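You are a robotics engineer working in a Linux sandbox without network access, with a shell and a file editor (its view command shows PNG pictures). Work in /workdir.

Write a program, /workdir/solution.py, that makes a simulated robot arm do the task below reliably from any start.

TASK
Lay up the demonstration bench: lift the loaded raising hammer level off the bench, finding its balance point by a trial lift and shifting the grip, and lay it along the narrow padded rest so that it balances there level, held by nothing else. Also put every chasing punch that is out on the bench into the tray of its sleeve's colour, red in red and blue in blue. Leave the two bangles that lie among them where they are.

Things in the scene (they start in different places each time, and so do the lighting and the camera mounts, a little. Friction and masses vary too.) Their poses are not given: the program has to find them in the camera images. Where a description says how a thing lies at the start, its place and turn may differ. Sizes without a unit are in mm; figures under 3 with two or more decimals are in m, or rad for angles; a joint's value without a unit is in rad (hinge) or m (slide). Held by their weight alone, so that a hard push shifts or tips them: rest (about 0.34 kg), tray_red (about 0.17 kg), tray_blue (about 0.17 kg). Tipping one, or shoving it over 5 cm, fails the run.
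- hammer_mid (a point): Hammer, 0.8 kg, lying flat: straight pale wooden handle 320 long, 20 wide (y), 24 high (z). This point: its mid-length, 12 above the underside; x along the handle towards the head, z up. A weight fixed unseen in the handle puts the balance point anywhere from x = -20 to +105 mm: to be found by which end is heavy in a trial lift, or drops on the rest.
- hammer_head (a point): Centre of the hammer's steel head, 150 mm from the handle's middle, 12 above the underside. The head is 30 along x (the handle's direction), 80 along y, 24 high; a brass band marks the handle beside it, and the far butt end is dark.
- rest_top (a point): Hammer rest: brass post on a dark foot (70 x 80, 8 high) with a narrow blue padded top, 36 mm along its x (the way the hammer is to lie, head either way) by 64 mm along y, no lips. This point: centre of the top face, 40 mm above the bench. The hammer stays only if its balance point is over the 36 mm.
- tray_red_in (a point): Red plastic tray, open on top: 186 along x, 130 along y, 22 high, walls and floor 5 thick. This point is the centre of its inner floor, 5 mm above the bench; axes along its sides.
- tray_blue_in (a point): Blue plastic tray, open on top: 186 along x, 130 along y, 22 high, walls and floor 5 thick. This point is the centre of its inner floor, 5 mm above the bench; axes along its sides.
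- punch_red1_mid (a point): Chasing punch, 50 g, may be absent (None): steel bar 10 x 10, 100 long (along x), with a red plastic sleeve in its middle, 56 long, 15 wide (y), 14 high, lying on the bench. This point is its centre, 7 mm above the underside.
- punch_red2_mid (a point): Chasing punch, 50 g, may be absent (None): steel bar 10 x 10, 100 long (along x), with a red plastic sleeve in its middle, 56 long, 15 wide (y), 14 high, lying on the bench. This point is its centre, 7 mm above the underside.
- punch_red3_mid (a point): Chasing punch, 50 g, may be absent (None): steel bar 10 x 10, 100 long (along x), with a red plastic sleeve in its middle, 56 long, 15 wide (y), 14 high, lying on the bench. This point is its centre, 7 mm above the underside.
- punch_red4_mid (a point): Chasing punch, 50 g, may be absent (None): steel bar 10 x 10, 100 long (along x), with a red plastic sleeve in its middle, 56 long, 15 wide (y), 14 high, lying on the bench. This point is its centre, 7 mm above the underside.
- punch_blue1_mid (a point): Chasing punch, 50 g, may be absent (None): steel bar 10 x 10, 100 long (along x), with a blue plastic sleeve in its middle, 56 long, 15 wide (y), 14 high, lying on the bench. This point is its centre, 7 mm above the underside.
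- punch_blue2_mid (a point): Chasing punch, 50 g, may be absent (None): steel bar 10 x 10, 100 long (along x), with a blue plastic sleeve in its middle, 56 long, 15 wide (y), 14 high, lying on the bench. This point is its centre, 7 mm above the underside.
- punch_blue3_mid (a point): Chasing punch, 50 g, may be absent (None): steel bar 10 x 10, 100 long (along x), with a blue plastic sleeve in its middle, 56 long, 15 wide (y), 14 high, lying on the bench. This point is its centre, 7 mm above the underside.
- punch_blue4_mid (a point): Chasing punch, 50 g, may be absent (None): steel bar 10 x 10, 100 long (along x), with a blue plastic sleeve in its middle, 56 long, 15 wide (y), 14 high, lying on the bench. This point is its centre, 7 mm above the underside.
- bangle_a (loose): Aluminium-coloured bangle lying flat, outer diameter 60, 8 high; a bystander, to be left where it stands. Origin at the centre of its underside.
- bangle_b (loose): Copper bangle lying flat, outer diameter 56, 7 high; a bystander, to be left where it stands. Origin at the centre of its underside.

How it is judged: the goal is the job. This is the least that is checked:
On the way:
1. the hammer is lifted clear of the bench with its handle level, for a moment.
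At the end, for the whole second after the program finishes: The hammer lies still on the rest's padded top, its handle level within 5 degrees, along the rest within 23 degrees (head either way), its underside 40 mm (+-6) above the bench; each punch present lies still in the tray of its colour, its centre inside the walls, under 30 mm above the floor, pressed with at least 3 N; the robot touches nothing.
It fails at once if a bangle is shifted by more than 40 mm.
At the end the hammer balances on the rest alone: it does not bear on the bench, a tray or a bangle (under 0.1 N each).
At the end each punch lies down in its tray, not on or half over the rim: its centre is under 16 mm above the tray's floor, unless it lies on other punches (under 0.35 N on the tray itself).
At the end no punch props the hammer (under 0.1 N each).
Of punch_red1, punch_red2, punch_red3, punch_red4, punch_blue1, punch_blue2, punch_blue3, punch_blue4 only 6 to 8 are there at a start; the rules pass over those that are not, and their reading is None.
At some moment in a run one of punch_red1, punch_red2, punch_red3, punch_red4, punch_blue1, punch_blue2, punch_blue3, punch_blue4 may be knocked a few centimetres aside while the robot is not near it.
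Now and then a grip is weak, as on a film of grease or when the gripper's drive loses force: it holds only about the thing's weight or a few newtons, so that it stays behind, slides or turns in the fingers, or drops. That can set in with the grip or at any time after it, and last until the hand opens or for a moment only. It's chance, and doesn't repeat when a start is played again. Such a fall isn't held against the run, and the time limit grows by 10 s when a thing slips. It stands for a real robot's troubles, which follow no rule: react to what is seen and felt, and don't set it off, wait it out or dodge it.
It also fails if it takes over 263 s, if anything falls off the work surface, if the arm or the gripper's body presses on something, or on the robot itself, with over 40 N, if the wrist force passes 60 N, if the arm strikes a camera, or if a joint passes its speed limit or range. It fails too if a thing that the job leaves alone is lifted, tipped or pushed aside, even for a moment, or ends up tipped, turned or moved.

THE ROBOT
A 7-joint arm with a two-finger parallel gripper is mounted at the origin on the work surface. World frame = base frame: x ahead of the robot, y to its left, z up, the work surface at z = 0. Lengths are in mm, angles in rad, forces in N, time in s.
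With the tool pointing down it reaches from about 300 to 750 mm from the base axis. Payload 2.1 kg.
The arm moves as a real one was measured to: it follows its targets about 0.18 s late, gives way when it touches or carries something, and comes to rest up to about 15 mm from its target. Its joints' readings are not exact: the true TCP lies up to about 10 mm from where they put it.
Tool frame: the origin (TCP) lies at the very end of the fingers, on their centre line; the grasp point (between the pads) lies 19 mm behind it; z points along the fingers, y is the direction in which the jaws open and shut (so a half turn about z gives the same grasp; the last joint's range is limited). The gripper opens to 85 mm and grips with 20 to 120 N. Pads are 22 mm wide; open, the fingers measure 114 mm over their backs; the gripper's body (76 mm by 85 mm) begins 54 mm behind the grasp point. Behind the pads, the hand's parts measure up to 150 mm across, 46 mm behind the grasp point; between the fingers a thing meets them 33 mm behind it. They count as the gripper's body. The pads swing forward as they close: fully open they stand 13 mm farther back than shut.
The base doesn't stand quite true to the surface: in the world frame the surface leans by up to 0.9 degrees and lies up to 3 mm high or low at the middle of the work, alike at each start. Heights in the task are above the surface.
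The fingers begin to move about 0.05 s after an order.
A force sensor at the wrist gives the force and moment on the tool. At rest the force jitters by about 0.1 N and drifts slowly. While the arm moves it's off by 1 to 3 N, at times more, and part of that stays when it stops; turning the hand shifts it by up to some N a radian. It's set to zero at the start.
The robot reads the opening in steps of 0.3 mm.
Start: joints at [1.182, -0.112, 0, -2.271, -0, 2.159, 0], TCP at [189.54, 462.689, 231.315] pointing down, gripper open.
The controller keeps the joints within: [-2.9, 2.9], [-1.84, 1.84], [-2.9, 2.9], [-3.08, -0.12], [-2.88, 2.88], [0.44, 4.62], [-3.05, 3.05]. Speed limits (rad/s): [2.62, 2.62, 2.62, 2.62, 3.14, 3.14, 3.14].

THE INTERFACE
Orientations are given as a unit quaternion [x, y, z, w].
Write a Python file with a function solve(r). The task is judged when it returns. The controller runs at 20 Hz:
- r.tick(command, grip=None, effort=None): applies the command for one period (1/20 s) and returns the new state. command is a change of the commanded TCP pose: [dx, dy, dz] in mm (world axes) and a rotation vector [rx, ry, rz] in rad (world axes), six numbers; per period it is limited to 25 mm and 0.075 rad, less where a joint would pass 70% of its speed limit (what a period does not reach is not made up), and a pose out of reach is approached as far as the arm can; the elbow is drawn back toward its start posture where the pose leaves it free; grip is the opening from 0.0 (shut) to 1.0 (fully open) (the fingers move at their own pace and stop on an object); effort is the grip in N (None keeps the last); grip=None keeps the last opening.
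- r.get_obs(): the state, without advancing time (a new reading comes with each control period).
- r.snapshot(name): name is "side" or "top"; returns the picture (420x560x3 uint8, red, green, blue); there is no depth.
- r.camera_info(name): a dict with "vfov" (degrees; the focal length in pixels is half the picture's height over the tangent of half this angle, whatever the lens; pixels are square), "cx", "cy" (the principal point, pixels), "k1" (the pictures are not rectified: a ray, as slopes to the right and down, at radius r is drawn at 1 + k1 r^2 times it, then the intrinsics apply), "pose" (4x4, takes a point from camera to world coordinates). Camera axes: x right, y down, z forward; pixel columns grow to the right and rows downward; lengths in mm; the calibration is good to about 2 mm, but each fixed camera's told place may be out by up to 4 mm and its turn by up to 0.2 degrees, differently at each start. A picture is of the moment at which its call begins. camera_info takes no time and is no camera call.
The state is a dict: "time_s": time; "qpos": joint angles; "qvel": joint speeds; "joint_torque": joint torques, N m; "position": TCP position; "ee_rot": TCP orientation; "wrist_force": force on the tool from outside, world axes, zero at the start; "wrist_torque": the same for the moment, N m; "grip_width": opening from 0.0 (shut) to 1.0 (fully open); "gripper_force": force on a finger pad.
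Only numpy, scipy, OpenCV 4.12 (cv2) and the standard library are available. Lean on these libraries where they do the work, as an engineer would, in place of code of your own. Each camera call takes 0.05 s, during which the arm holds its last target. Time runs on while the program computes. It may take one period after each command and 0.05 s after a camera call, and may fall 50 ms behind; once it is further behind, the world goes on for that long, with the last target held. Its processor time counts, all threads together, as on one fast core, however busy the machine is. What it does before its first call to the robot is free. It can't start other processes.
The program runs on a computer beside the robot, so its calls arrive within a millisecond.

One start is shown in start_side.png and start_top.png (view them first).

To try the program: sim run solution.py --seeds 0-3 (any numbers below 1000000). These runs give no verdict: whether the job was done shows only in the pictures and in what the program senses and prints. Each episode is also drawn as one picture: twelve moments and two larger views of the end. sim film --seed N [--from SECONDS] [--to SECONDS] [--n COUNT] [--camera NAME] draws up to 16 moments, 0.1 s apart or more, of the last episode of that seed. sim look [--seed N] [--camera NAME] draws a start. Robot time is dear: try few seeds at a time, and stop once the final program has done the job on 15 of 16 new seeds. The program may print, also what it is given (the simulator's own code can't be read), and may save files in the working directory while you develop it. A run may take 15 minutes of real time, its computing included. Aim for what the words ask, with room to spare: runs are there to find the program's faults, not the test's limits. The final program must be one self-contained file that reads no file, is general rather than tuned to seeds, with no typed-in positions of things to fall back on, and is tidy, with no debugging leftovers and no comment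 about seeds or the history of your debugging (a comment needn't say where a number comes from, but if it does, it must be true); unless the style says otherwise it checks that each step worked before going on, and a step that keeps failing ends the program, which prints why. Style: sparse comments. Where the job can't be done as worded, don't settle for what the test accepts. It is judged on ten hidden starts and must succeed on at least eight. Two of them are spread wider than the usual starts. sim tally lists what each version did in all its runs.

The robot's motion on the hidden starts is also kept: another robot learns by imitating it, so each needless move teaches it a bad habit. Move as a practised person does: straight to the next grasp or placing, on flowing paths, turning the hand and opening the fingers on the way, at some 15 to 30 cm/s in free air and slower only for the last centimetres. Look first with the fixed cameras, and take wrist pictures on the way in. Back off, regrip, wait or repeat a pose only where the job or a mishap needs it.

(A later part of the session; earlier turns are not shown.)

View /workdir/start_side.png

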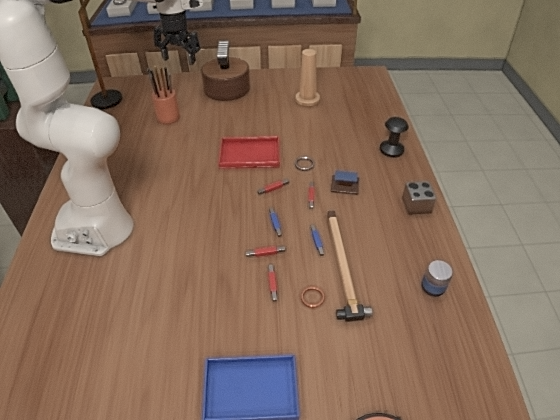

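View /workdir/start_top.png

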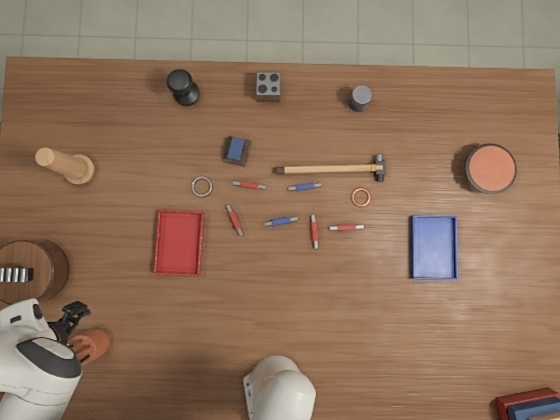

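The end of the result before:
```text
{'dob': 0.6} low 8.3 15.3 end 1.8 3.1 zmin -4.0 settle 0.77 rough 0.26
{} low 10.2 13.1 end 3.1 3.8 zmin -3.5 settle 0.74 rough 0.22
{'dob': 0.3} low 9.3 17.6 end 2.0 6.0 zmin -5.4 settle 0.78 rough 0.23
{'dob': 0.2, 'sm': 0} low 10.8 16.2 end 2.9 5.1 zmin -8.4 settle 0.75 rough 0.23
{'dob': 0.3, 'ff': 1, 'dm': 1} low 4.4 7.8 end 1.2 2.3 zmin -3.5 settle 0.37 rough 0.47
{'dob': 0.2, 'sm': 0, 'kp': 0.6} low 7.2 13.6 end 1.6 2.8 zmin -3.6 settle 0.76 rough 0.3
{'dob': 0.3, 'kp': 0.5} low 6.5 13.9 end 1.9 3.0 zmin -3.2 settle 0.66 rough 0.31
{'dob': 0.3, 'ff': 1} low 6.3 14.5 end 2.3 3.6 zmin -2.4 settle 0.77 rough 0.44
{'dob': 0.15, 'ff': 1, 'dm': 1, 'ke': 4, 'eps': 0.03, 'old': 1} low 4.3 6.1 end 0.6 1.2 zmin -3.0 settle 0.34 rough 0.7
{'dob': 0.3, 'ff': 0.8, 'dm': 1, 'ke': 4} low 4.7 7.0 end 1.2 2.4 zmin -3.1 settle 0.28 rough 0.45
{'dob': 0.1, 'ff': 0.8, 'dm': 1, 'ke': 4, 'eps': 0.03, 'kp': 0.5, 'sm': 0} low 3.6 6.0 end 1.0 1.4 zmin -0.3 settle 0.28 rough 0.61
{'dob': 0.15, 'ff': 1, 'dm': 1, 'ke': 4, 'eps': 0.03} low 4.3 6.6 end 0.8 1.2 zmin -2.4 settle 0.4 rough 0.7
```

```bash
cd /workdir; L2="(.1,.3,.3,.2,.1,0,0)"; L3="(0,.2,.35,.3,.15,0,0)"; L4="(0,0,.2,.3,.3,.2,0)"; OMP_NUM_THREADS=1 python3 dev/tune.py "[dict(dict(dob=.1,ff=.8,dm=1,ke=4,eps=.04,kp=.5,sm=0),**k) for k in [{},dict(lag=$L2),dict(lag=$L3),dict(lag=$L4),dict(leave=.3),dict(kp=.9),dict(dob=.05),dict(dob=.15),dict(ff=1),dict(ff=.6),dict(ke=0),dict(ke=8),dict(fs=1),dict(old=1),dict(dm=0),dict(eps=.08,ke=8)]]" | cut -c70-
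```

```text
': 0} low 3.7 6.0 end 0.9 1.5 zmin -0.2 settle 0.32 rough 0.53
': 0, 'lag': (0, 0, 0.2, 0.3, 0.3, 0.2, 0)} low 3.9 4.4 end 0.9 1.4 zmin 0.2 settle 0.39 rough 0.48
': 0, 'lag': (0, 0.2, 0.35, 0.3, 0.15, 0, 0)} low 5.6 9.7 end 1.7 2.4 zmin -3.3 settle 0.75 rough 0.55
': 0, 'lag': (0.1, 0.3, 0.3, 0.2, 0.1, 0, 0)} low 8.1 12.2 end 2.0 2.6 zmin -4.4 settle 0.8 rough 0.59
': 0, 'leave': 0.3} low 3.0 6.0 end 0.8 1.4 zmin -0.7 settle 0.24 rough 0.51
': 0} low 3.3 4.6 end 1.0 1.7 zmin -1.5 settle 0.21 rough 0.57
m': 0} low 3.4 4.6 end 1.0 2.0 zmin -0.2 settle 0.41 rough 0.49
m': 0} low 4.1 6.5 end 1.0 2.2 zmin -0.2 settle 0.4 rough 0.54
 0} low 3.5 5.1 end 0.9 1.3 zmin -0.2 settle 0.34 rough 0.61
': 0} low 3.7 7.0 end 0.8 1.4 zmin -0.3 settle 0.34 rough 0.44
': 0} low 3.7 7.4 end 0.9 1.5 zmin -1.0 settle 0.29 rough 0.48
': 0} low 3.8 5.9 end 0.9 1.7 zmin -1.8 settle 0.25 rough 0.6
': 0} low 3.7 6.0 end 0.9 1.5 zmin -0.2 settle 0.32 rough 0.53
': 0, 'old': 1} low 3.0 6.1 end 0.9 1.4 zmin -1.2 settle 0.3 rough 0.51
': 0} low 5.3 10.5 end 1.2 2.7 zmin -0.7 settle 0.45 rough 0.48
': 0} low 3.8 6.0 end 1.1 1.9 zmin -1.0 settle 0.27 rough 0.42
```

```bash
cd /workdir; cat > dev/t3.py <<'E'
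exec(open('dev/t1.py').read().split('ims=[]')[0])
ims=[]
D=load()
for i,d in enumerate(D):
    top=Camera(Fake(d),'top'); top.capture()
    pts,v=top.plan_view(12)
    m=np.uint8((v[...,STEEL]>0.6)|(v[...,BLUE]>.3)|(v[...,LIGHT]<-.35))
    m=cv2.morphologyEx(m,cv2.MORPH_OPEN,np.ones((9,9)))
    im=cv2.remap(d['top'][0],*top.plans[12][1],1)[...,::-1].copy(); im[m>0,1]=255; ims.append(im[::-1,::-1])
a=np.vstack([np.hstack(ims[i:i+4]) for i in range(0,20,4)])
b=np.hstack([D[i]['side'][0][:,:,::-1] for i in (19,8,6)])[:,:a.shape[1]]
cv2.imwrite('pics/z.png',np.vstack([a,b]))
E
python3 dev/t3.py
```

View /workdir/pics/z.png

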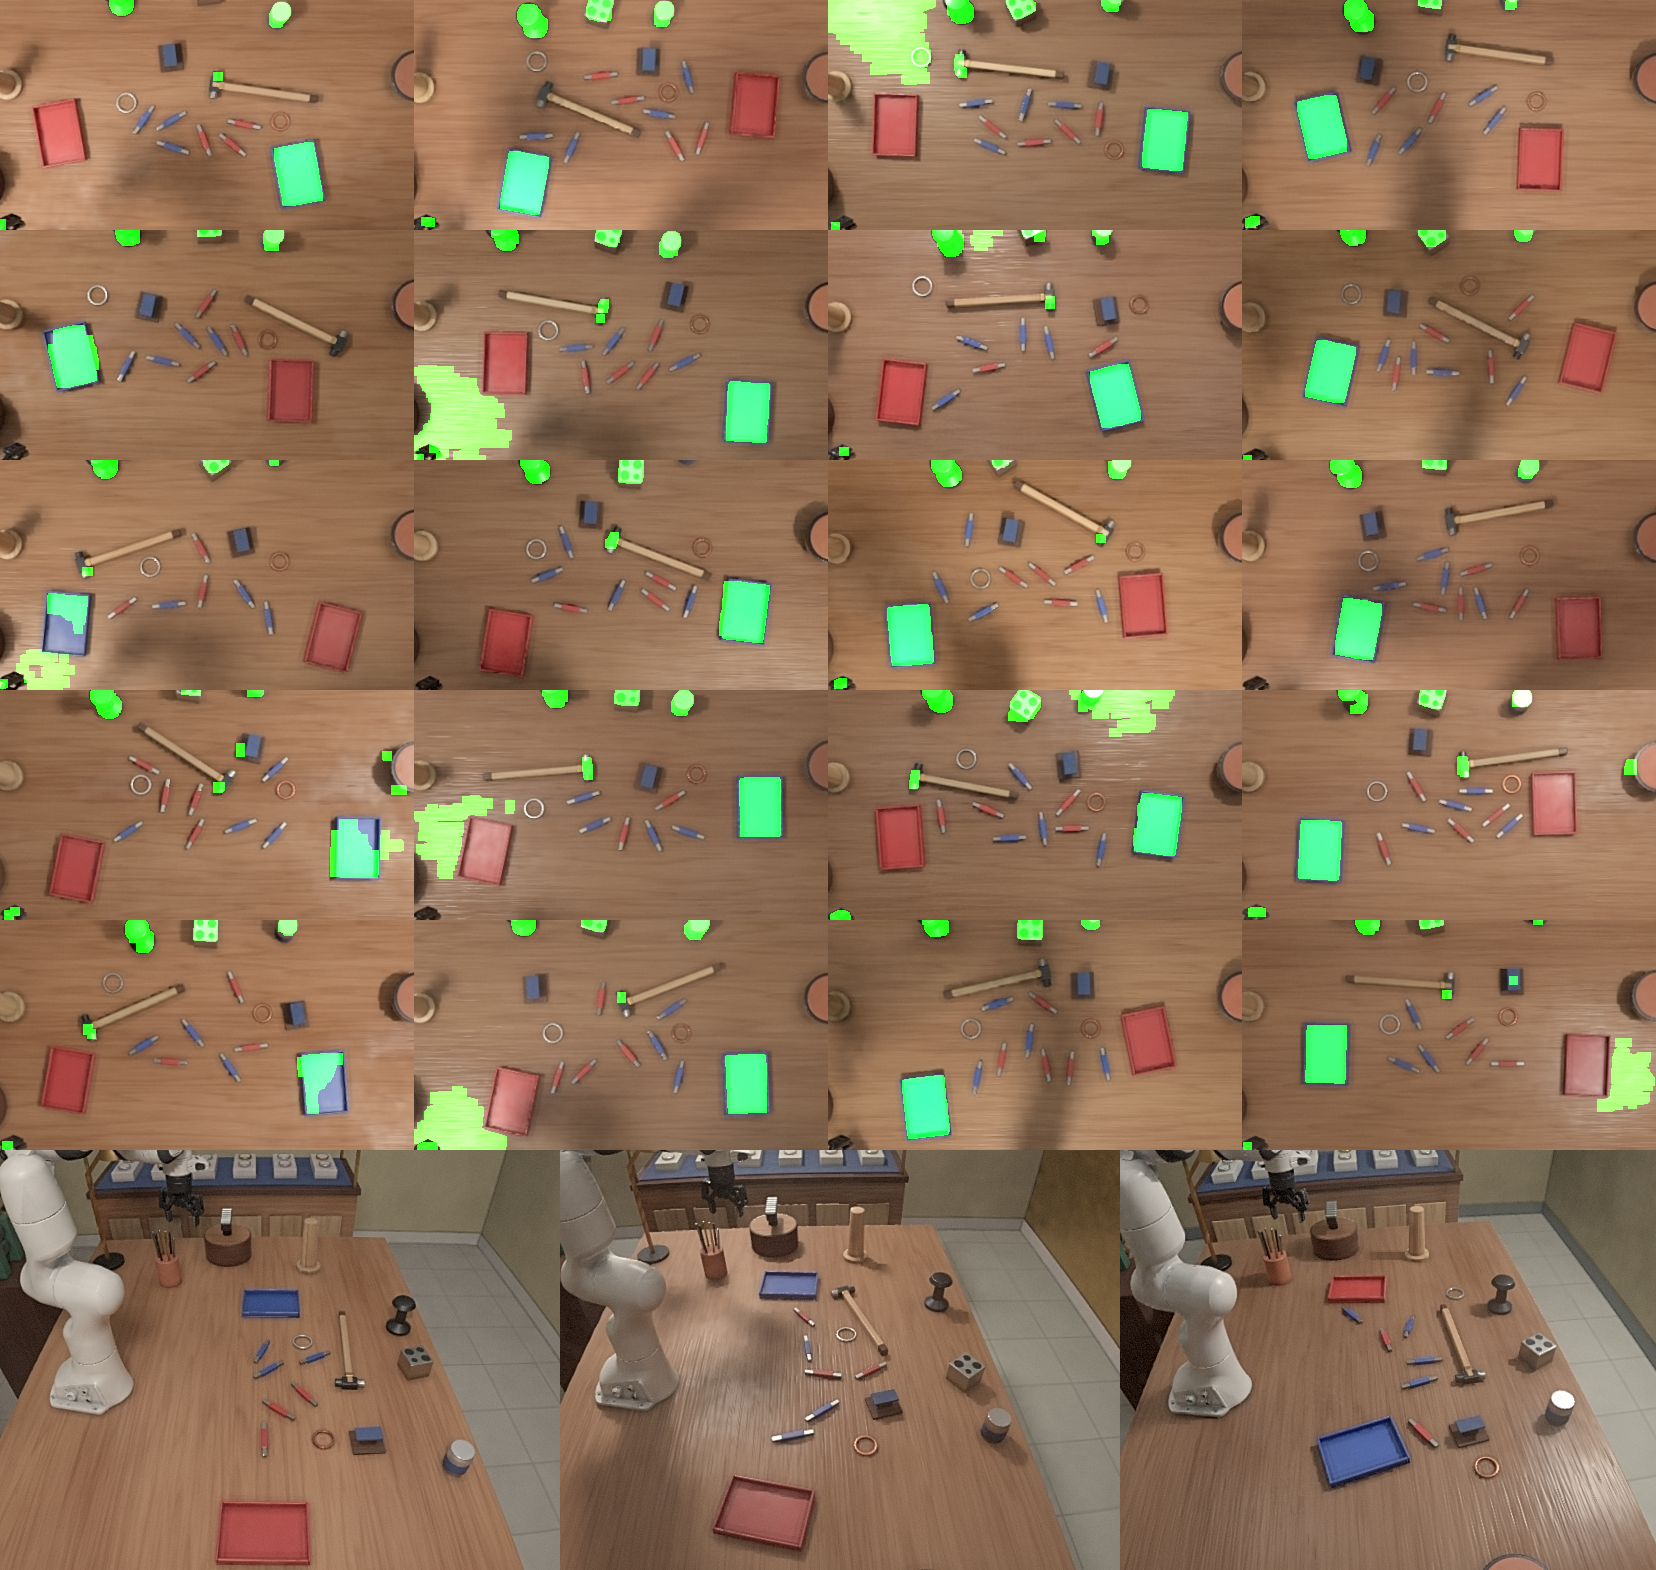

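```bash
cd /workdir; cp solution.py dev/v1.py; python3 - <<'E'
s=open('solution.py').read()
head=s[:s.index('# ---------------------------------------------------------------- motion')]
head=head.replace("from scipy.spatial.transform import Rotation","from scipy.spatial import cKDTree\nfrom scipy.spatial.transform import Rotation")
head=head.replace("DT, LAG = 0.05, 0.2","DT = 0.05")
head=head.replace('''RED, BLUE, LIGHT, STEEL =''','''# Arm model, fitted to logged motion (SI units): per joint, then per TCP axis.
STIFFNESS = np.diag([85, 56, 78, 25, 87, 56, 35]), np.diag([246] * 3 + [15] * 3)
DAMPING = np.diag([18.3, 12.3, 12.9, 8.5, 10.6, 8.8, 5.9]), np.diag([18.8] * 3 + [2.7] * 3)
FRICTION = np.array([1.0, 1.27, 0.84, 1.2, 2.2, 0.84, 1.3])
LAG = 0.16
RESPONSE = np.array([0.05, 0.13, 0.25, 0.3, 0.22, 0.05, 0])  # share of each past target in the present pose
MM = np.array([1000, 1000, 1000, 1, 1, 1])

RED, BLUE, LIGHT, STEEL =''')
head=head.replace('''        self.weights = np.vstack([np.tile([w.get(c, 0) / len(points) for c in range(4)], (len(points), 1))
                                  for points, w in patches]).astype(np.float32)
''','''        self.weights = np.vstack([np.tile([w.get(c, 0) / len(points) for c in range(4)], (len(points), 1))
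                                  for points, w in patches]).astype(np.float32)
''')
head=head.replace('''BANGLES = [''','''PUNCH_ENDS = Template((grid(mirrored(33, 39, 45), (-2, 2)), {STEEL: 1}),
                      (grid(mirrored(33, 39, 45), mirrored(12)), {STEEL: -0.5}),
                      (grid(mirrored(0, 12, 23), (-2, 2)), {STEEL: -0.35}),
                      (grid(mirrored(55), (-2, 2)), {STEEL: -0.15}))
BANGLES = [''')
head=head.replace("self.features, self.plans = None, {}","self.features, self.brightness, self.plans = None, None, {}")
head=head.replace('''        self.features = cv2.merge(''','''        self.brightness = total / np.median(total[::8, ::8])
        self.features = cv2.merge(''')
head=head.rstrip()+'''


def find_punches_in_tray(camera, colour, tray):
    """Punches in or on the tray of their own colour, where only the steel ends stand out."""
    cells = to_world(at_height(tray, TRAY_FLOOR + 7), grid(range(-141, 142, 3), range(-114, 115, 3)))
    cells = cells.reshape(95, 77, 3)
    steel = cv2.GaussianBlur(camera.sample(cells)[..., STEEL], (0, 0), 1.5)
    ends = cells[peaks(steel, 0.35, 40, 3)]
    if not len(ends):
        return []
    poses = spun(ends, np.radians(np.arange(0, 360, 6)))
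    poses[..., :2] += 39 * np.dstack([np.cos(poses[..., 3]), np.sin(poses[..., 3])])
    scores = camera.score(PUNCH_ENDS, poses)
    found, used = [], [np.full(3, np.inf)]
    for i in np.argsort(-scores.max(1)):
        pose = poses[i, np.argmax(scores[i])]
        tips = to_world(pose, grid((-39, 39), [0]))
        if scores[i].max() < 0.25 or min(distance(a, b) for a in tips for b in used) < 10:
            continue
        pose, score = refine([camera], PUNCH_ENDS, pose, (3, 3, 0, 0.05, 0))
        parts = camera.sample(to_world(pose, PUNCH_PARTS)[None]).reshape(5, -1, 4).mean(1)
        steel = parts[3:, STEEL].min() - parts[0, STEEL]
        if score > 0.3 and steel > 0.25 and parts[0, colour] > (0.08 if colour == RED else 0.22):
            found.append(pose)
            used.extend(to_world(pose, grid((-39, 39), [0])))
    return found


def find_dark_things(camera):
    points, view = camera.plan_view(12)
    dark = cv2.remap(camera.brightness, *camera.project(points), cv2.INTER_LINEAR) < 0.9
    mask = np.uint8(dark & (view[..., BLUE] > 0.13))
    return points[cv2.morphologyEx(mask, cv2.MORPH_OPEN, np.ones((4, 4))) > 0]


'''
body='''# ---------------------------------------------------------------- motion

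def hand_rotation(pose):
    return Rotation.from_euler("ZYX", [pose[3], pose[4], np.pi])


def reading_error(position):
    return np.array([1, position[0] - 500, position[1]]) @ READING_ERROR


def joint_frames(angles):
    frame, frames = np.eye(4), []
    for a, d, twist, angle in zip((0, 0, 0, 82.5, -82.5, 0, 88), (333, 0, 316, 0, 384, 0, 0),
                                  (0, -1, 1, 1, -1, 1, 1), angles):
        c, s, flat = np.cos(angle), np.sin(angle), 1 - abs(twist)
        frame = frame @ [[c, -s, 0, a], [s * flat, c * flat, -twist, -d * twist],
                         [s * twist, c * twist, flat, d * flat], [0, 0, 0, 1]]
        frames.append(frame)
    return np.array(frames)


def eased(time, duration):
    """Share of a stroke done: cosine ramps with a steady speed between them."""
    ramp = min(0.55, duration / 2)
    time = min(max(time, 0), duration)
    if time > duration / 2:
        return 1 - eased(duration - time, duration)
    rising = min(time, ramp)
    return ((rising - ramp / np.pi * np.sin(np.pi * rising / ramp)) / 2 + time - rising) / (duration - ramp)


def stroke_time(length, turn=0.0, speed=CRUISE):
    steady = max(length / speed, abs(turn) / TURN_RATE * CRUISE / speed)
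    return steady + 0.55 if steady > 0.55 else max(2 * np.sqrt(0.55 * steady), 0.3)


class Arm:
    """Follows a sum of overlapping strokes, making up for the arm's friction and sag."""

    def __init__(self, robot):
        self.robot = robot
        self.obs = robot.get_obs()
        self.sent = self.obs["position"].copy(), Rotation.from_quat(self.obs["ee_rot"])
        self.goal = np.r_[self.sent[0] - reading_error(self.sent[0]), self.sent[1].as_euler("ZYX")[0], 0]
        self.reference = self.goal.copy()
        self.history = [self.reference] * len(RESPONSE)
        self.strokes, self.clock = [], 0.0
        self.error, self.integral, self.forward, self.trim = np.zeros((4, 6))
        self.opening, self.effort, self.load = FULL_OPENING, 40.0, 0.0
        self.forces = [0.0] * 8

    @property
    def pose(self):
        yaw, pitch, _ = Rotation.from_quat(self.obs["ee_rot"]).as_euler("ZYX")
        position = self.obs["position"] - reading_error(self.obs["position"])
        return np.r_[position, self.reference[3] + wrap(yaw - self.reference[3], 2 * np.pi), pitch]

    @property
    def width(self):
        return self.obs["grip_width"] * FULL_OPENING

    @property
    def push(self):
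        """Upward force on the hand."""
        return self.forces[-1]

    def turns(self, pose):
        """The pose and its half turns that the last joint allows, the least turn first."""
        options = [np.r_[pose[:3], pose[3] + k * np.pi, pose[4] * (-1) ** k] for k in range(-5, 6)]
        options = [p for p in options if abs(np.arctan2(p[1], p[0]) - p[3]) < 2.7]
        return sorted(options, key=lambda p: abs(p[3] - self.goal[3]))

    def stroke(self, change, duration, delay=0.0):
        self.strokes.append((change, self.clock + delay, duration))
        self.goal = self.goal + change

    def remaining(self):
        return max((start + duration - self.clock for _, start, duration in self.strokes), default=0.0)

    def update_trim(self):
        frames = joint_frames(self.obs["qpos"])
        axes, levers = frames[:, :3, 2], (self.obs["position"] - frames[:, :3, 3]) / 1000
        jacobian = np.vstack([np.cross(axes, levers).T, axes.T])
        inverse = np.linalg.pinv(jacobian)
        stiffness, damping = (joint + jacobian.T @ tool @ jacobian for joint, tool in (STIFFNESS, DAMPING))
        step = self.reference - self.history[-1]
        rates = inverse @ (np.r_[step[:3], 0, 0, step[3]] / MM / DT - jacobian @ self.obs["qvel"]) + self.obs["qvel"]
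        torque = 0.85 * FRICTION * np.tanh((rates + 6 * inverse @ (self.error / MM)) / 0.06)
        torque += (damping - LAG * stiffness) @ rates + self.load * jacobian[2]
        self.forward += 0.55 * (MM * (jacobian @ np.linalg.solve(stiffness, torque)) - self.forward)
        bound = np.repeat([15, 0.15], 3)
        self.integral = np.clip(self.integral + 0.08 * self.error, -bound, bound)
        self.trim = self.forward + self.integral + 0.7 * np.clip(self.error, -bound, bound)

    def tick(self, hold=False):
        missed = round((self.robot.get_obs()["time_s"] - self.obs["time_s"]) / DT)
        self.history = (self.history + [self.reference] * missed)[-len(RESPONSE):]
        self.clock += DT
        self.reference = self.goal - sum(change * (1 - eased(self.clock - start, duration))
                                         for change, start, duration in self.strokes)
        self.strokes = [s for s in self.strokes if s[1] + s[2] > self.clock]
        if not hold:
            self.update_trim()
        position = self.reference[:3] + reading_error(self.reference) + self.trim[:3]
        rotation = Rotation.from_rotvec(self.trim[3:]) * hand_rotation(self.reference)
        move, turn = position - self.sent[0], (rotation * self.sent[1].inv()).as_rotvec()
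        move, turn = move * 24 / max(np.linalg.norm(move), 24), turn * 0.072 / max(np.linalg.norm(turn), 0.072)
        self.sent = self.sent[0] + move, Rotation.from_rotvec(turn) * self.sent[1]
        self.obs = self.robot.tick(np.r_[move, turn], grip=self.opening / FULL_OPENING, effort=self.effort)
        self.forces = self.forces[1:] + [self.obs["wrist_force"][2]]
        self.history = self.history[1:] + [self.reference]
        expected = RESPONSE @ self.history
        twist = (hand_rotation(expected) * Rotation.from_quat(self.obs["ee_rot"]).inv()).as_rotvec()
        self.error = np.r_[expected[:3] - self.pose[:3], twist]

    def run(self, leave=0.0, stop=None):
        """Play the strokes until `leave` seconds of them are left; False if stopped early."""
        while self.remaining() > leave + 1e-6:
            self.tick()
            if stop and stop():
                return False
        return True

    def settle(self, stop=None, tolerance=1.8):
        for i in range(14):
            self.tick()
            if stop and stop():
                return False
            if i >= 2 and np.linalg.norm(self.goal[:3] - self.pose[:3]) < tolerance:
                break
        return True

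    def brake(self):
        """Give up the queued strokes and roll to a stop."""
        velocity = (self.history[-1] - self.history[-2]) / DT
        self.strokes, self.goal = [], self.reference.copy()
        for share in (0.7, 0.4, 0.15, 0, 0, 0, 0):
            self.goal = self.goal + share * DT * velocity
            self.goal[2] = max(self.goal[2], self.reference[2])
            self.tick()

    def stop_pushing(self):
        """Stay at the present height."""
        self.strokes, self.goal = [], at_height(self.reference, self.pose[2])
        self.history = [self.goal] * len(RESPONSE)
        self.integral[2] = self.error[2] = self.trim[2] = 0

    def set_off(self, target, height, speed=CRUISE):
        """Queue a rise to the given height, blended into a traverse to above the target."""
        rise = height - self.goal[2]
        across = at_height(target - self.goal, 0)
        duration = stroke_time(np.hypot(*across[:2]), np.hypot(*across[3:]), speed)
        if rise >= 0:
            self.stroke(rise * UP, stroke_time(rise, speed=speed))
            self.stroke(across, duration, min(0.25, rise / 200))
        else:
            self.stroke(across, duration)
            self.stroke(rise * UP, max(0.75 * duration, stroke_time(-rise)), 0.25 * duration)

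    def descend(self, target, stop=None, settle=False):
        """Come down on the target, slowly at the end; False if stopped or blocked on the way."""
        across = at_height(target - self.goal, 0)
        aim = stroke_time(np.hypot(*across[:2]), across[3])
        self.stroke(across, aim)
        drop = self.goal[2] - target[2]
        slow, delay = min(drop, 24), max(aim - 0.35, 0)
        if drop > slow:
            duration = stroke_time(drop - slow)
            self.stroke((slow - drop) * UP, duration, delay)
            delay += duration - 0.3
        self.stroke(-slow * UP, 0.3 + abs(slow) / 55, delay)
        free = np.median(self.forces)

        def interrupted():
            return self.push - free > 11 or (stop and stop())

        if self.run(stop=interrupted) and (not settle or self.settle(interrupted)):
            return True
        self.stop_pushing()
        return False

    def press_down(self, force, floor):
        """Creep down until the upward force reaches `force`; False if it does not above the floor."""
        while self.push < force and self.pose[2] > floor and self.goal[2] > floor - 12:
            self.goal = self.goal - 0.9 * UP
            self.load = max(self.load - 1, 0)
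            self.tick()
        self.load = 0
        self.stop_pushing()
        return self.push >= force

    def grip(self, opening, effort=None):
        self.opening, self.effort = opening, effort or self.effort
        self.tick(hold=True)

    def wait_for_fingers(self):
        for _ in range(20):
            before = self.width
            self.tick(hold=True)
            if abs(self.width - before) < 0.4 or abs(self.width - self.opening) < 1:
                break

    def wrench(self, ticks):
        """Mean upward force, and mean moment about the TCP in N mm."""
        readings = []
        for _ in range(ticks):
            self.tick(hold=True)
            lever = SENSOR_TO_TCP * Rotation.from_quat(self.obs["ee_rot"]).apply([0, 0, 1])
            moment = 1000 * self.obs["wrist_torque"] - np.cross(lever, [0, 0, self.push])
            readings.append(np.r_[self.push, moment])
        return np.mean(readings, 0)

    def hides(self, camera, points):
        """Which points the arm, taken as a chain of balls, hides from the camera."""
        frames = joint_frames(self.obs["qpos"])
        tip, back = self.obs["position"], -frames[-1, :3, 2]
        knots = [np.r_[joint, 90] for joint in frames[1:, :3, 3]]
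        knots += [np.r_[tip + length * back, radius] for length, radius in ((190, 85), (75, 62), (10, 28))]
        balls = np.vstack([np.linspace(a, b, 6) for a, b in zip(knots, knots[1:])])
        rays = points - camera.origin
        rays /= np.linalg.norm(rays, axis=-1, keepdims=True)
        miss = np.linalg.norm(np.cross(balls[:, :3] - camera.origin, rays[:, None]), axis=-1)
        return (miss < balls[:, 3]).any(1)


# ---------------------------------------------------------------- the job

@dataclass(eq=False)
class Punch:
    colour: int
    pose: np.ndarray
    state: str = "out"  # out, held, lost, placed (let go in its tray) or stowed (seen there)
    tries: int = 0


def depth_in(tray, points):
    """How far inside the tray's outer faces the points lie."""
    return np.min((93, 65) - np.abs(to_local(tray, points)), -1)


def finger_room(pose, opening, obstacles):
    """Gap between the open fingers and the nearest thing that reaches their tips."""
    local = np.abs(to_local(pose, obstacles[obstacles[:, 2] > pose[2] - 2.5]))
    gaps = np.c_[local[:, 0] - PAD / 2, np.abs(local[:, 1] - (opening + FINGER) / 2) - FINGER / 2]
    return np.min(np.hypot(*np.maximum(gaps, 0).T) + np.minimum(gaps.max(1), 0), initial=50)


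class Bench:
    """What the cameras have told of where things are."""

    def __init__(self, robot, arm):
        self.arm = arm
        self.top, self.side = top, side = Camera(robot, "top"), Camera(robot, "side")
        top.capture()
        side.capture()
        self.trays = {colour: find_rectangle(top, colour, levels, 11, (188, 135), f"{NAMES[colour]} tray")
                      for colour, levels in ((RED, (0.07, 0.11, 0.15)), (BLUE, (0.2, 0.27, 0.34)))}
        self.rest = find_rest(top)
        self.hammer, score = find_hammer(top)
        if score < 0.6:
            raise Failure("cannot see the hammer")
        self.bangles = [(find_bangle(top, template, channel, self.trays.values()), radius)
                        for template, channel, radius in BANGLES]
        self.punches = [Punch(colour, pose) for colour in NAMES for pose in self.loose_punches(top, colour)]
        if not self.punches:
            raise Failure("cannot see any punch")
        self.align_cameras()
        dark = find_dark_things(top)
        unknown = cKDTree(self.obstacles()[:, :2]).query(dark[:, :2])[0] > 32
        self.clutter = dark[unknown & (depth_in(self.trays[BLUE], dark) < 0)]

    def align_cameras(self):
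        """Each camera's mount is a little out: meet between what the two report."""
        things = [(PUNCH[punch.colour], punch.pose) for punch in self.punches] + [(HAMMER, self.hammer)] * 2
        gaps = [refine([self.side], template, pose, (4, 4, 0, 0, 0), 10)[0] - pose for template, pose in things]
        gap = np.median(gaps, 0)[:2]
        correction = gap * (0.5, 0.4)
        self.top.shift(correction)
        self.side.shift(correction - gap)
        for pose in [self.hammer, self.rest, *self.trays.values(), *(pose for pose, _ in self.bangles),
                     *(punch.pose for punch in self.punches)]:
            pose[:2] += correction

    def obstacles(self, without=None):
        """Outline points of everything on the bench, z being the height of its top."""
        parts = [to_world(tray, TRAY_SHAPE) for tray in self.trays.values()] + [to_world(self.rest, REST_SHAPE)]
        parts += [to_world(at_height(pose, 8), ring(radius + 3, 48)) for pose, radius in self.bangles]
        parts += [to_world(p.pose, PUNCH_SHAPE) for p in self.punches
                  if p is not without and p.state not in ("held", "lost")]
        if without is not self.hammer:
            parts.append(to_world(self.hammer, HAMMER_SHAPE))
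        return np.vstack(parts)

    def sees(self, camera, pose):
        return not self.arm.hides(camera, to_world(pose, grid((-45, 0, 45), [0]))).any()

    def loose_punches(self, camera, colour):
        return [pose for pose, _ in find_punches(camera, colour) if depth_in(self.trays[colour], pose) < -4]

    def record(self, punch, pose):
        depth = max(depth_in(tray, pose) for tray in self.trays.values())
        punch.pose = at_height(pose, 7 + (0 if depth < -10 else TRAY_FLOOR if depth > 14 else 20))
        inside = depth_in(self.trays[punch.colour], to_world(pose, grid((-50, 50), [0]))).min() > 2.5
        punch.state = "stowed" if inside else "out"

    def look_from_top(self):
        """Bring all the punches up to date, as far as the arm leaves them in view."""
        self.top.capture()
        for colour, tray in self.trays.items():
            unmatched = [p for p in self.punches if p.colour == colour and p.state != "held"]
            seen = self.loose_punches(self.top, colour)
            if any(p.state != "out" or depth_in(tray, p.pose) > -10 for p in unmatched):
                seen += [pose for pose in find_punches_in_tray(self.top, colour, tray) if depth_in(tray, pose) >= -4]
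            seen = dict(enumerate(pose for pose in seen if self.sees(self.top, pose)))
            pairs = sorted(itertools.product(seen, unmatched), key=lambda ip: distance(seen[ip[0]], ip[1].pose))
            for i, punch in pairs:
                if i not in seen or punch not in unmatched:
                    continue
                gap = distance(seen[i], punch.pose)
                knocked = punch.state == "out" and gap < 90 and depth_in(tray, seen[i]) < 0
                if gap < 20 or knocked or punch.state == "lost" or self.sees(self.top, punch.pose):
                    self.record(punch, seen.pop(i))
                    unmatched.remove(punch)
            for punch in unmatched:
                if punch.state == "out" and self.sees(self.top, punch.pose):
                    punch.state = "lost"

    def look_for(self, punch):
        """Update one punch with whichever camera has its place in view."""
        if self.sees(self.top, punch.pose):
            self.look_from_top()
        elif self.sees(self.side, punch.pose):
            self.side.capture()
            others = [p.pose for p in self.punches if p is not punch and p.state != "lost"]
            seen = [pose for pose in self.loose_punches(self.side, punch.colour) if self.sees(self.side, pose)
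                    and distance(pose, punch.pose) < 120 and all(distance(pose, other) > 15 for other in others)]
            pose = min(seen, key=lambda pose: distance(pose, punch.pose), default=None)
            if pose is not None and (punch.state == "lost" or distance(pose, punch.pose) > 9):
                self.record(punch, pose)

    def hammer_tilt(self, level, pivot):
        """Pitch, about a point along the handle, at which the hammer shows best from the side, and the match."""
        self.side.capture()
        pitches = np.arange(-0.45, 0.46, 0.015)
        centre = shifted(level, pivot)
        poses = np.array([[shifted(centre + [0, 0, 0, 0, pitch], -pivot) for pitch in pitches]])
        slack = np.array([shifted(level, a, b) - level + [0, 0, 0, yaw, 0]
                          for a in (-3, 0, 3) for b in (-4, 0, 4) for yaw in (-0.025, 0, 0.025)])
        scores = self.side.score(HAMMER, poses + slack[:, None]).max(0)
        flat = scores[np.abs(pitches) < 0.04].max()
        self.debug = pitches, scores
        return (pitches[np.argmax(scores)], scores.max()) if scores.max() > flat + 0.12 else (0.0, flat)

    def locate_hammer(self):
        """Find the hammer anew with both cameras, however it leans; False if it does not show well."""
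        self.top.capture()
        self.side.capture()
        flat, _ = find_hammer(self.top)
        ray = np.r_[(flat[:3] - self.top.origin) / (flat[2] - self.top.origin[2]), 0, 0]
        poses = np.array([flat + rise * ray + [0, 0, 0, 0, pitch]
                          for rise in range(0, 57, 7) for pitch in np.arange(-0.35, 0.36, 0.035)])
        cameras = [self.top, self.side]
        guess = poses[np.argmax(sum(camera.score(HAMMER, poses) for camera in cameras))]
        pose, score = refine(cameras, HAMMER, guess, (3, 3, 3, 0.015, 0.02), 10)
        if score < 0.75:
            return False
        self.hammer = np.r_[pose[:2], 12, pose[3], 0] if pose[2] < 17 and abs(pose[4]) < 0.04 else pose
        return True


class Job:
    def __init__(self, robot):
        self.arm = Arm(robot)
        self.bench = Bench(robot, self.arm)
        self.balance = np.mean(BALANCE_RANGE)

    def set_off(self, target, opening):
        """Leave for the target with an empty hand, opening the fingers once they are up."""
        arm = self.arm
        clear = max(TRAVEL_HEIGHT, to_world(self.bench.hammer, HAMMER_SHAPE)[:, 2].max() + 45)
        arm.set_off(target, min(clear, target[2] + 35 + distance(target, arm.goal)))
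        arm.run(leave=0.4, stop=lambda: arm.pose[2] > 30)
        arm.opening = opening

    def step_aside(self, place, attempt):
        """Swing the arm out of the cameras' way, to the other side on odd attempts."""
        arm = self.arm
        bearing = np.arctan2(place[1], place[0])
        bearing = 0.95 * (1 if bearing < 0.3 else -1) * (-1) ** attempt
        target = np.r_[400 * np.cos(bearing), 400 * np.sin(bearing), 0, arm.goal[3], 0]
        target[3] = np.clip(target[3], bearing - 2.6, bearing + 2.6)
        arm.set_off(target, 150)
        arm.run()
        arm.settle(tolerance=10)

    # ------------------------------------------------------------ punches

    def plan_punch_grasp(self, punch):
        """The grasp along the sleeve, and the opening, that leave most room on both sides of the fingers."""
        obstacles = self.bench.obstacles(punch)
        obstacles = obstacles[np.hypot(*to_local(punch.pose, obstacles).T) < 80]
        options = []
        for along, opening in itertools.product((0, -8, 8, -16, 16, -24, 24), (39, 35, 31, 27, 23)):
            pose = shifted(punch.pose, along, up=-4)
            room = min((opening - 15) / 2, finger_room(pose, opening, obstacles))
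            options.append((room - abs(along) / 6, pose, opening))
        room, pose, opening = max(options, key=lambda option: option[0])
        return room, self.arm.turns(pose)[0], opening

    def next_punch(self):
        def cost(punch):
            cramped = max(7 - self.plan_punch_grasp(punch)[0], 0)
            return distance(punch.pose, self.arm.goal) + 60 * cramped + 400 * max(punch.tries - 1, 0)

        return min((p for p in self.bench.punches if p.state == "out"), key=cost, default=None)

    def pick_punch(self, punch):
        arm = self.arm
        _, grasp, opening = self.plan_punch_grasp(punch)
        self.set_off(grasp, opening)
        arm.run(leave=0.8)
        self.bench.look_for(punch)
        _, grasp, arm.opening = self.plan_punch_grasp(punch)
        arm.run(leave=0.38)
        if punch.state != "out":
            arm.run()
            return False
        if arm.descend(grasp, settle=True) or arm.pose[2] < grasp[2] + 4:
            arm.grip(0, 40)
            self.bench.look_from_top()
            arm.wait_for_fingers()
            if 8 < arm.width < 19:
                return True
            arm.grip(opening)
            arm.wait_for_fingers()
        print(f"missed a {NAMES[punch.colour]} punch")
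        punch.state = "lost"
        return False

    def free_slot(self, punch):
        """Where to lay the punch: across the tray, in a row with the others and clear of them."""
        tray = at_height(self.bench.trays[punch.colour], TRAY_FLOOR + 7)
        obstacles = self.bench.obstacles(punch)
        others = obstacles[depth_in(tray, obstacles) > 6]
        count = sum(p.colour == punch.colour for p in self.bench.punches)
        row = (np.arange(count) - (count - 1) / 2) * min(44, 108 / max(count - 1, 1))

        def cost(x, y, turn):
            slot = shifted(tray, x, y) + [0, 0, 0, turn, 0]
            body = np.max(np.abs(to_local(slot, others)) - (50, 7.5), 1).min(initial=50)
            room = min(body, finger_room(at_height(slot, TRAY_FLOOR + 3), 23, obstacles))
            return 100 * max(2 - room, 0) + distance(slot, self.arm.goal) / 10, slot

        in_row = min((cost(x, 0, np.pi / 2) for x in row), key=lambda option: option[0])
        if in_row[0] < distance(in_row[1], self.arm.goal) / 10 + 200:
            return in_row[1]
        places = [(x, 0, np.pi / 2) for x in range(-60, 61, 4)]
        places += [(x, y, 0) for x in (-26, 0, 26) for y in range(-32, 33, 4)]
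        return min((cost(*place) for place in places), key=lambda option: option[0])[1]

    def place_punch(self, punch):
        arm = self.arm
        held = arm.pose
        along = to_local(held, punch.pose)[0]
        punch.state = "held"
        slot = arm.turns(self.free_slot(punch))[0]
        release = shifted(slot, -along, up=held[2] - punch.pose[2])

        def dropped():
            return arm.width < 7

        arm.set_off(release, max(TRAVEL_HEIGHT, self.bench.hammer[2] + 55))
        if arm.run(leave=0.38, stop=dropped):
            arm.descend(release + 1.5 * UP, stop=dropped)
        if dropped():
            print(f"a {NAMES[punch.colour]} punch slipped from the fingers")
            stayed = distance(arm.pose, held) < 12 and arm.pose[2] < held[2] + 35
            punch.pose = at_height(shifted(held if stayed else arm.pose, along), punch.pose[2])
            punch.state = "out" if stayed else "lost"
            arm.brake()
            self.bench.look_for(punch)
            return
        arm.press_down(np.median(arm.forces) + 3.5, release[2] - 4)
        arm.grip(23)
        punch.pose, punch.state = slot, "placed"
        self.bench.look_from_top()
        arm.wait_for_fingers()

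    def sort_punches(self):
        searches = 0
        while True:
            punch = self.next_punch()
            lost = [p for p in self.bench.punches if p.state == "lost"]
            if punch:
                searches = 0
                punch.tries += 1
                if punch.tries > 6:
                    raise Failure(f"a {NAMES[punch.colour]} punch could not be put into its tray")
                if self.pick_punch(punch):
                    self.place_punch(punch)
            elif lost and searches < 2:
                self.step_aside(lost[0].pose, searches)
                self.bench.look_from_top()
                searches += 1
            else:
                return

    # ------------------------------------------------------------ hammer

    def plan_hammer_grasp(self):
        """Hand pose, opening and place along the handle: at the balance point if the fingers have room."""
        hammer = self.bench.hammer
        obstacles = self.bench.obstacles(hammer)
        options = []
        for aside, tip, opening in itertools.product([0] + mirrored(5, 10, 20, 30, 40, 50), (4, 11), (44, 36, 30)):
            x = min(self.balance + aside, BALANCE_RANGE[1])
            pose = shifted(hammer, x, up=tip - 12)
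            room = min((opening - 20) / 2, finger_room(pose, opening, obstacles))
            options.append((min(room, 7) + room / 10 - abs(aside) / 8 - tip / 5, pose, opening, x))
        _, pose, opening, x = max(options, key=lambda option: option[0])
        return self.arm.turns(pose)[0], opening, x

    def grasp_hammer(self):
        """Close on the handle; gives the place along it and the empty hand's wrench, or None."""
        arm, bench = self.arm, self.bench
        grasp, opening, x = self.plan_hammer_grasp()
        slide = np.linspace(arm.goal, grasp, 8) + 4 * UP
        obstacles = bench.obstacles(bench.hammer)
        if (arm.goal[2] < grasp[2] + 10 and abs(to_local(grasp, arm.goal)[1]) < 5 and arm.width > 25
                and abs(grasp[3] - arm.goal[3]) < 0.1 and distance(grasp, arm.goal) < 130
                and min(finger_room(pose, arm.opening, obstacles) for pose in slide) > 5):
            arm.set_off(grasp, grasp[2] + 4, 200)
        else:
            self.set_off(grasp, opening)
        arm.run(leave=0.38)
        if arm.descend(grasp, settle=True) or arm.pose[2] < grasp[2] + 5:
            empty = arm.wrench(4)
            arm.grip(0, 120)
            bench.look_from_top()
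            arm.wait_for_fingers()
            if 14 < arm.width < 25:
                return x, empty
            arm.grip(opening)
            arm.wait_for_fingers()
        print("missed the hammer's handle")
        return None

    def plan_rest_pose(self, x, sense, tip):
        """Hand pose that lays the balance point on the pad, with the least turn that clears the clutter."""
        arm, clutter = self.arm, self.bench.clutter
        tree = cKDTree(clutter[:, :2])
        shape = (HAMMER_SHAPE[::3] - [x, 0, 0]) * [sense, 1, 1]
        options = []
        for skew in (0, -0.1, 0.1, -0.2, 0.2):
            for pose in arm.turns(self.bench.rest + [0, 0, 0, skew, 0])[:2]:
                pose = shifted(pose, sense * (x - self.balance), up=tip)
                gaps = tree.query(to_world(np.linspace(arm.goal, pose, 10)[1:], shape)[..., :2])[0].min(1)
                options.append((abs(pose[3] - arm.goal[3]) + 4 * abs(skew) + np.maximum(20 - gaps, 0).sum() / 4, pose))
        return min(options, key=lambda option: option[0])[1]

    def hammer_dropped(self):
        return self.arm.width < 12

    def put_back(self, grasp, empty):
        arm = self.arm
        arm.descend(grasp + 1.5 * UP)
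        arm.press_down(empty[0] - 2, grasp[2] - 3)
        arm.grip(self.plan_hammer_grasp()[1])
        arm.wait_for_fingers()

    def try_hammer(self, may_regrip):
        """One grip and lift. Gives 'regrip' (put back in its place), 'astray' (to be found anew) or 'done'."""
        arm, bench = self.arm, self.bench
        gripped = self.grasp_hammer()
        if not gripped:
            return "astray"
        x, empty = gripped
        grasp = arm.pose
        sense = np.sign(np.cos(grasp[3] - bench.hammer[3]))
        on_bench = bench.hammer[2] == 12
        tip = 12 + grasp[2] - shifted(bench.hammer, x)[2]

        def carried(hand):
            return shifted(hand, -sense * x, up=12 - tip) * [1, 1, 1, 1, 0] + [0, 0, 0, np.pi * (sense < 0), 0]

        if on_bench:
            bench.hammer = at_height(carried(grasp), 12)
        arm.stroke(np.r_[0, 0, 22 if on_bench else 30, 0, -arm.goal[4]], 0.65 + abs(arm.goal[4]))
        for _ in range(5):
            arm.load += HAMMER_WEIGHT / 5
            arm.tick()
        if not (arm.run(stop=self.hammer_dropped) and arm.settle(self.hammer_dropped, 3)):
            print("the hammer slipped from the fingers as they rose")
            arm.load = 0
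            return "regrip" if on_bench else "astray"
        tilt, match = bench.hammer_tilt(carried(arm.pose), x)
        load = arm.wrench(6) - empty
        weight = -load[0]
        offset = sense * (load[1:3] @ [-np.sin(grasp[3]), np.cos(grasp[3])]) / max((weight + HAMMER_WEIGHT) / 2, 6)
        level = tilt == 0 and weight > 0.7 * HAMMER_WEIGHT
        print(f"trial lift at {x:.0f} mm: {weight:.1f} N, tilt {tilt:.2f} ({match:.2f}), balance point {offset:+.0f} mm away")
        if not level and weight > 2:
            offset += 15 * np.sign(tilt)
        if weight > 2:
            self.balance = np.clip(x + offset, BALANCE_RANGE[0] - 8, BALANCE_RANGE[1] + 8)
        if not level or (on_bench and may_regrip and abs(offset) > 5 and abs(self.plan_hammer_grasp()[2] - x) > 5):
            self.put_back(grasp, empty)
            return "regrip" if on_bench else "astray"

        release = self.plan_rest_pose(x, sense, tip)
        arm.set_off(release, max(release[2] + 26, arm.goal[2]), 230)
        if arm.run(leave=0.3, stop=self.hammer_dropped):
            arm.descend(release + 2 * UP, stop=self.hammer_dropped)
        if self.hammer_dropped():
            print("the hammer slipped from the fingers on the way")
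            arm.load = 0
            bench.hammer = carried(arm.pose)
            arm.brake()
            return "astray"
        arm.press_down(empty[0] - 1.5, release[2] - 8)
        bench.hammer = at_height(carried(arm.pose), REST_HEIGHT + 12)
        arm.grip(48)
        arm.wait_for_fingers()
        arm.stroke(100 * UP, 1.1)
        arm.run()
        arm.settle(tolerance=5)
        tilt, match = bench.hammer_tilt(bench.hammer, self.balance)
        print(f"on the rest: tilt {tilt:.2f} ({match:.2f})")
        return "done" if tilt == 0 and match > 0.6 else "astray"

    def relocate_hammer(self):
        for attempt in range(2):
            self.step_aside(self.bench.hammer * [1, 0, 1, 1, 1], attempt)
            if self.bench.locate_hammer():
                return
        raise Failure("cannot find the hammer again")

    def hammer_is_on_rest(self):
        hammer, rest = self.bench.hammer, self.bench.rest
        return (abs(hammer[2] - REST_HEIGHT - 12) < 8 and abs(hammer[4]) < 0.05
                and abs(wrap(hammer[3] - rest[3])) < 0.33 and distance(shifted(hammer, self.balance), rest) < 35)

    def balance_hammer(self):
        for attempt in range(9):
            outcome = self.try_hammer(may_regrip=attempt < 4)
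            if outcome == "astray":
                self.relocate_hammer()
            if outcome == "done" or self.hammer_is_on_rest():
                return
        raise Failure("the hammer could not be balanced on its rest")

    def run(self):
        self.sort_punches()
        self.balance_hammer()
        self.bench.look_from_top()
        if any(punch.state == "out" for punch in self.bench.punches):
            self.sort_punches()
            self.arm.stroke(80 * UP, 0.8)
            self.arm.run()
        for punch in self.bench.punches:
            if punch.state == "lost":
                raise Failure(f"a {NAMES[punch.colour]} punch could not be found again")


def solve(r):
    try:
        Job(r).run()
    except Failure as failure:
        print(f"stopped: {failure}")
'''
head=head.replace('''def find_bangle(camera, template, channel, taken):
    """Best ring that stands out nearly all the way round, away from the places already taken."""''','''def find_bangle(camera, template, channel, trays):
    """The ring outside the trays that stands out best nearly all the way round."""''').replace("if not taken(p)]","if all(depth_in(tray, p) < 0 for tray in trays)]")
open('solution.py','w').write(head+body)
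t=open('dev/tail.py').read()
t=t.replace("j=_J[-1]\n        s.shots","j=getattr(_J[-1],'bench',None)\n        s.shots").replace("        j=_J[-1]\n        try","        j=_J[-1].bench; _print([(p.colour,p.state,p.tries) for p in j.punches],'balance',_J[-1].balance)\n        try")
open('dev/tail.py','w').write(t)
E
cat > dev/t4.py <<'E'
exec(open('dev/t1.py').read().split('ims=[]')[0])
ims=[]
for i,d in enumerate(load()):
    t0=time.time(); j=Job(Fake(d)); b=j.bench; t1=time.time()
    b.look_from_top(); t2=time.time()
    ft=[len(find_punches_in_tray(b.top,c,b.trays[c])) for c in NAMES]; t3=time.time()
    h=b.hammer.copy(); tl=b.hammer_tilt(h,42); ok=b.locate_hammer()
    print(i,len(b.punches),{p.state for p in b.punches},np.diff([t0,t1,t2,t3]),ft,np.array(tl),ok,b.hammer-h,len(b.clutter),cKDTree(b.clutter[:,:2]).query(b.rest[:2])[0].round())
    im=d['top'][0][...,::-1].copy()
    for u,v in zip(*b.top.project(b.clutter)): im[int(v+.5),int(u+.5)]=(0,255,0)
    ims.append(im[50:320,60:500])
cv2.imwrite('pics/z.png',np.vstack([np.hstack(ims[i:i+4]) for i in range(0,20,4)]))
E
OMP_NUM_THREADS=1 python3 dev/t4.py
cat > dev/tune2.py <<'E'
from tune import *
S.Job.nearest_turn=lambda o,p:o.arm.turns(p)[0]
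for fs in (.7,1,1.3): trial(cls=S.Arm,fs=fs,leave=.38)
E
OMP_NUM_THREADS=1 python3 dev/tune2.py
```

View /workdir/pics/z.png

```text
Traceback (most recent call last):
  File "/workdir/dev/t4.py", line 8, in <module>
    print(i,len(b.punches),{p.state for p in b.punches},np.diff([t0,t1,t2,t3]),ft,np.array(tl),ok,b.hammer-h,len(b.clutter),cKDTree(b.clutter[:,:2]).query(b.rest[:2])[0].round())
                                                                                                                            ^^^^^^^^^^^^^^^^^^^^^^^^^^^^^^^^^^^^^^^^^^^^^^^^^^^
AttributeError: 'float' object has no attribute 'round'
Traceback (most recent call last):
  File "/workdir/dev/tune2.py", line 3, in <module>
    for fs in (.7,1,1.3): trial(cls=S.Arm,fs=fs,leave=.38)
                          ~~~~~^^^^^^^^^^^^^^^^^^^^^^^^^^^
  File "/workdir/dev/tune.py", line 32, in trial
    a.set_off(tg); a.run(leave=g.get('leave',.45)); m=len(r.log); a.descend(tg); t0=r.t; a.settle(); T.append(r.t-t0)
    ~~~~~~~~~^^^^
TypeError: Arm.set_off() missing 1 required positional argument: 'height'
```

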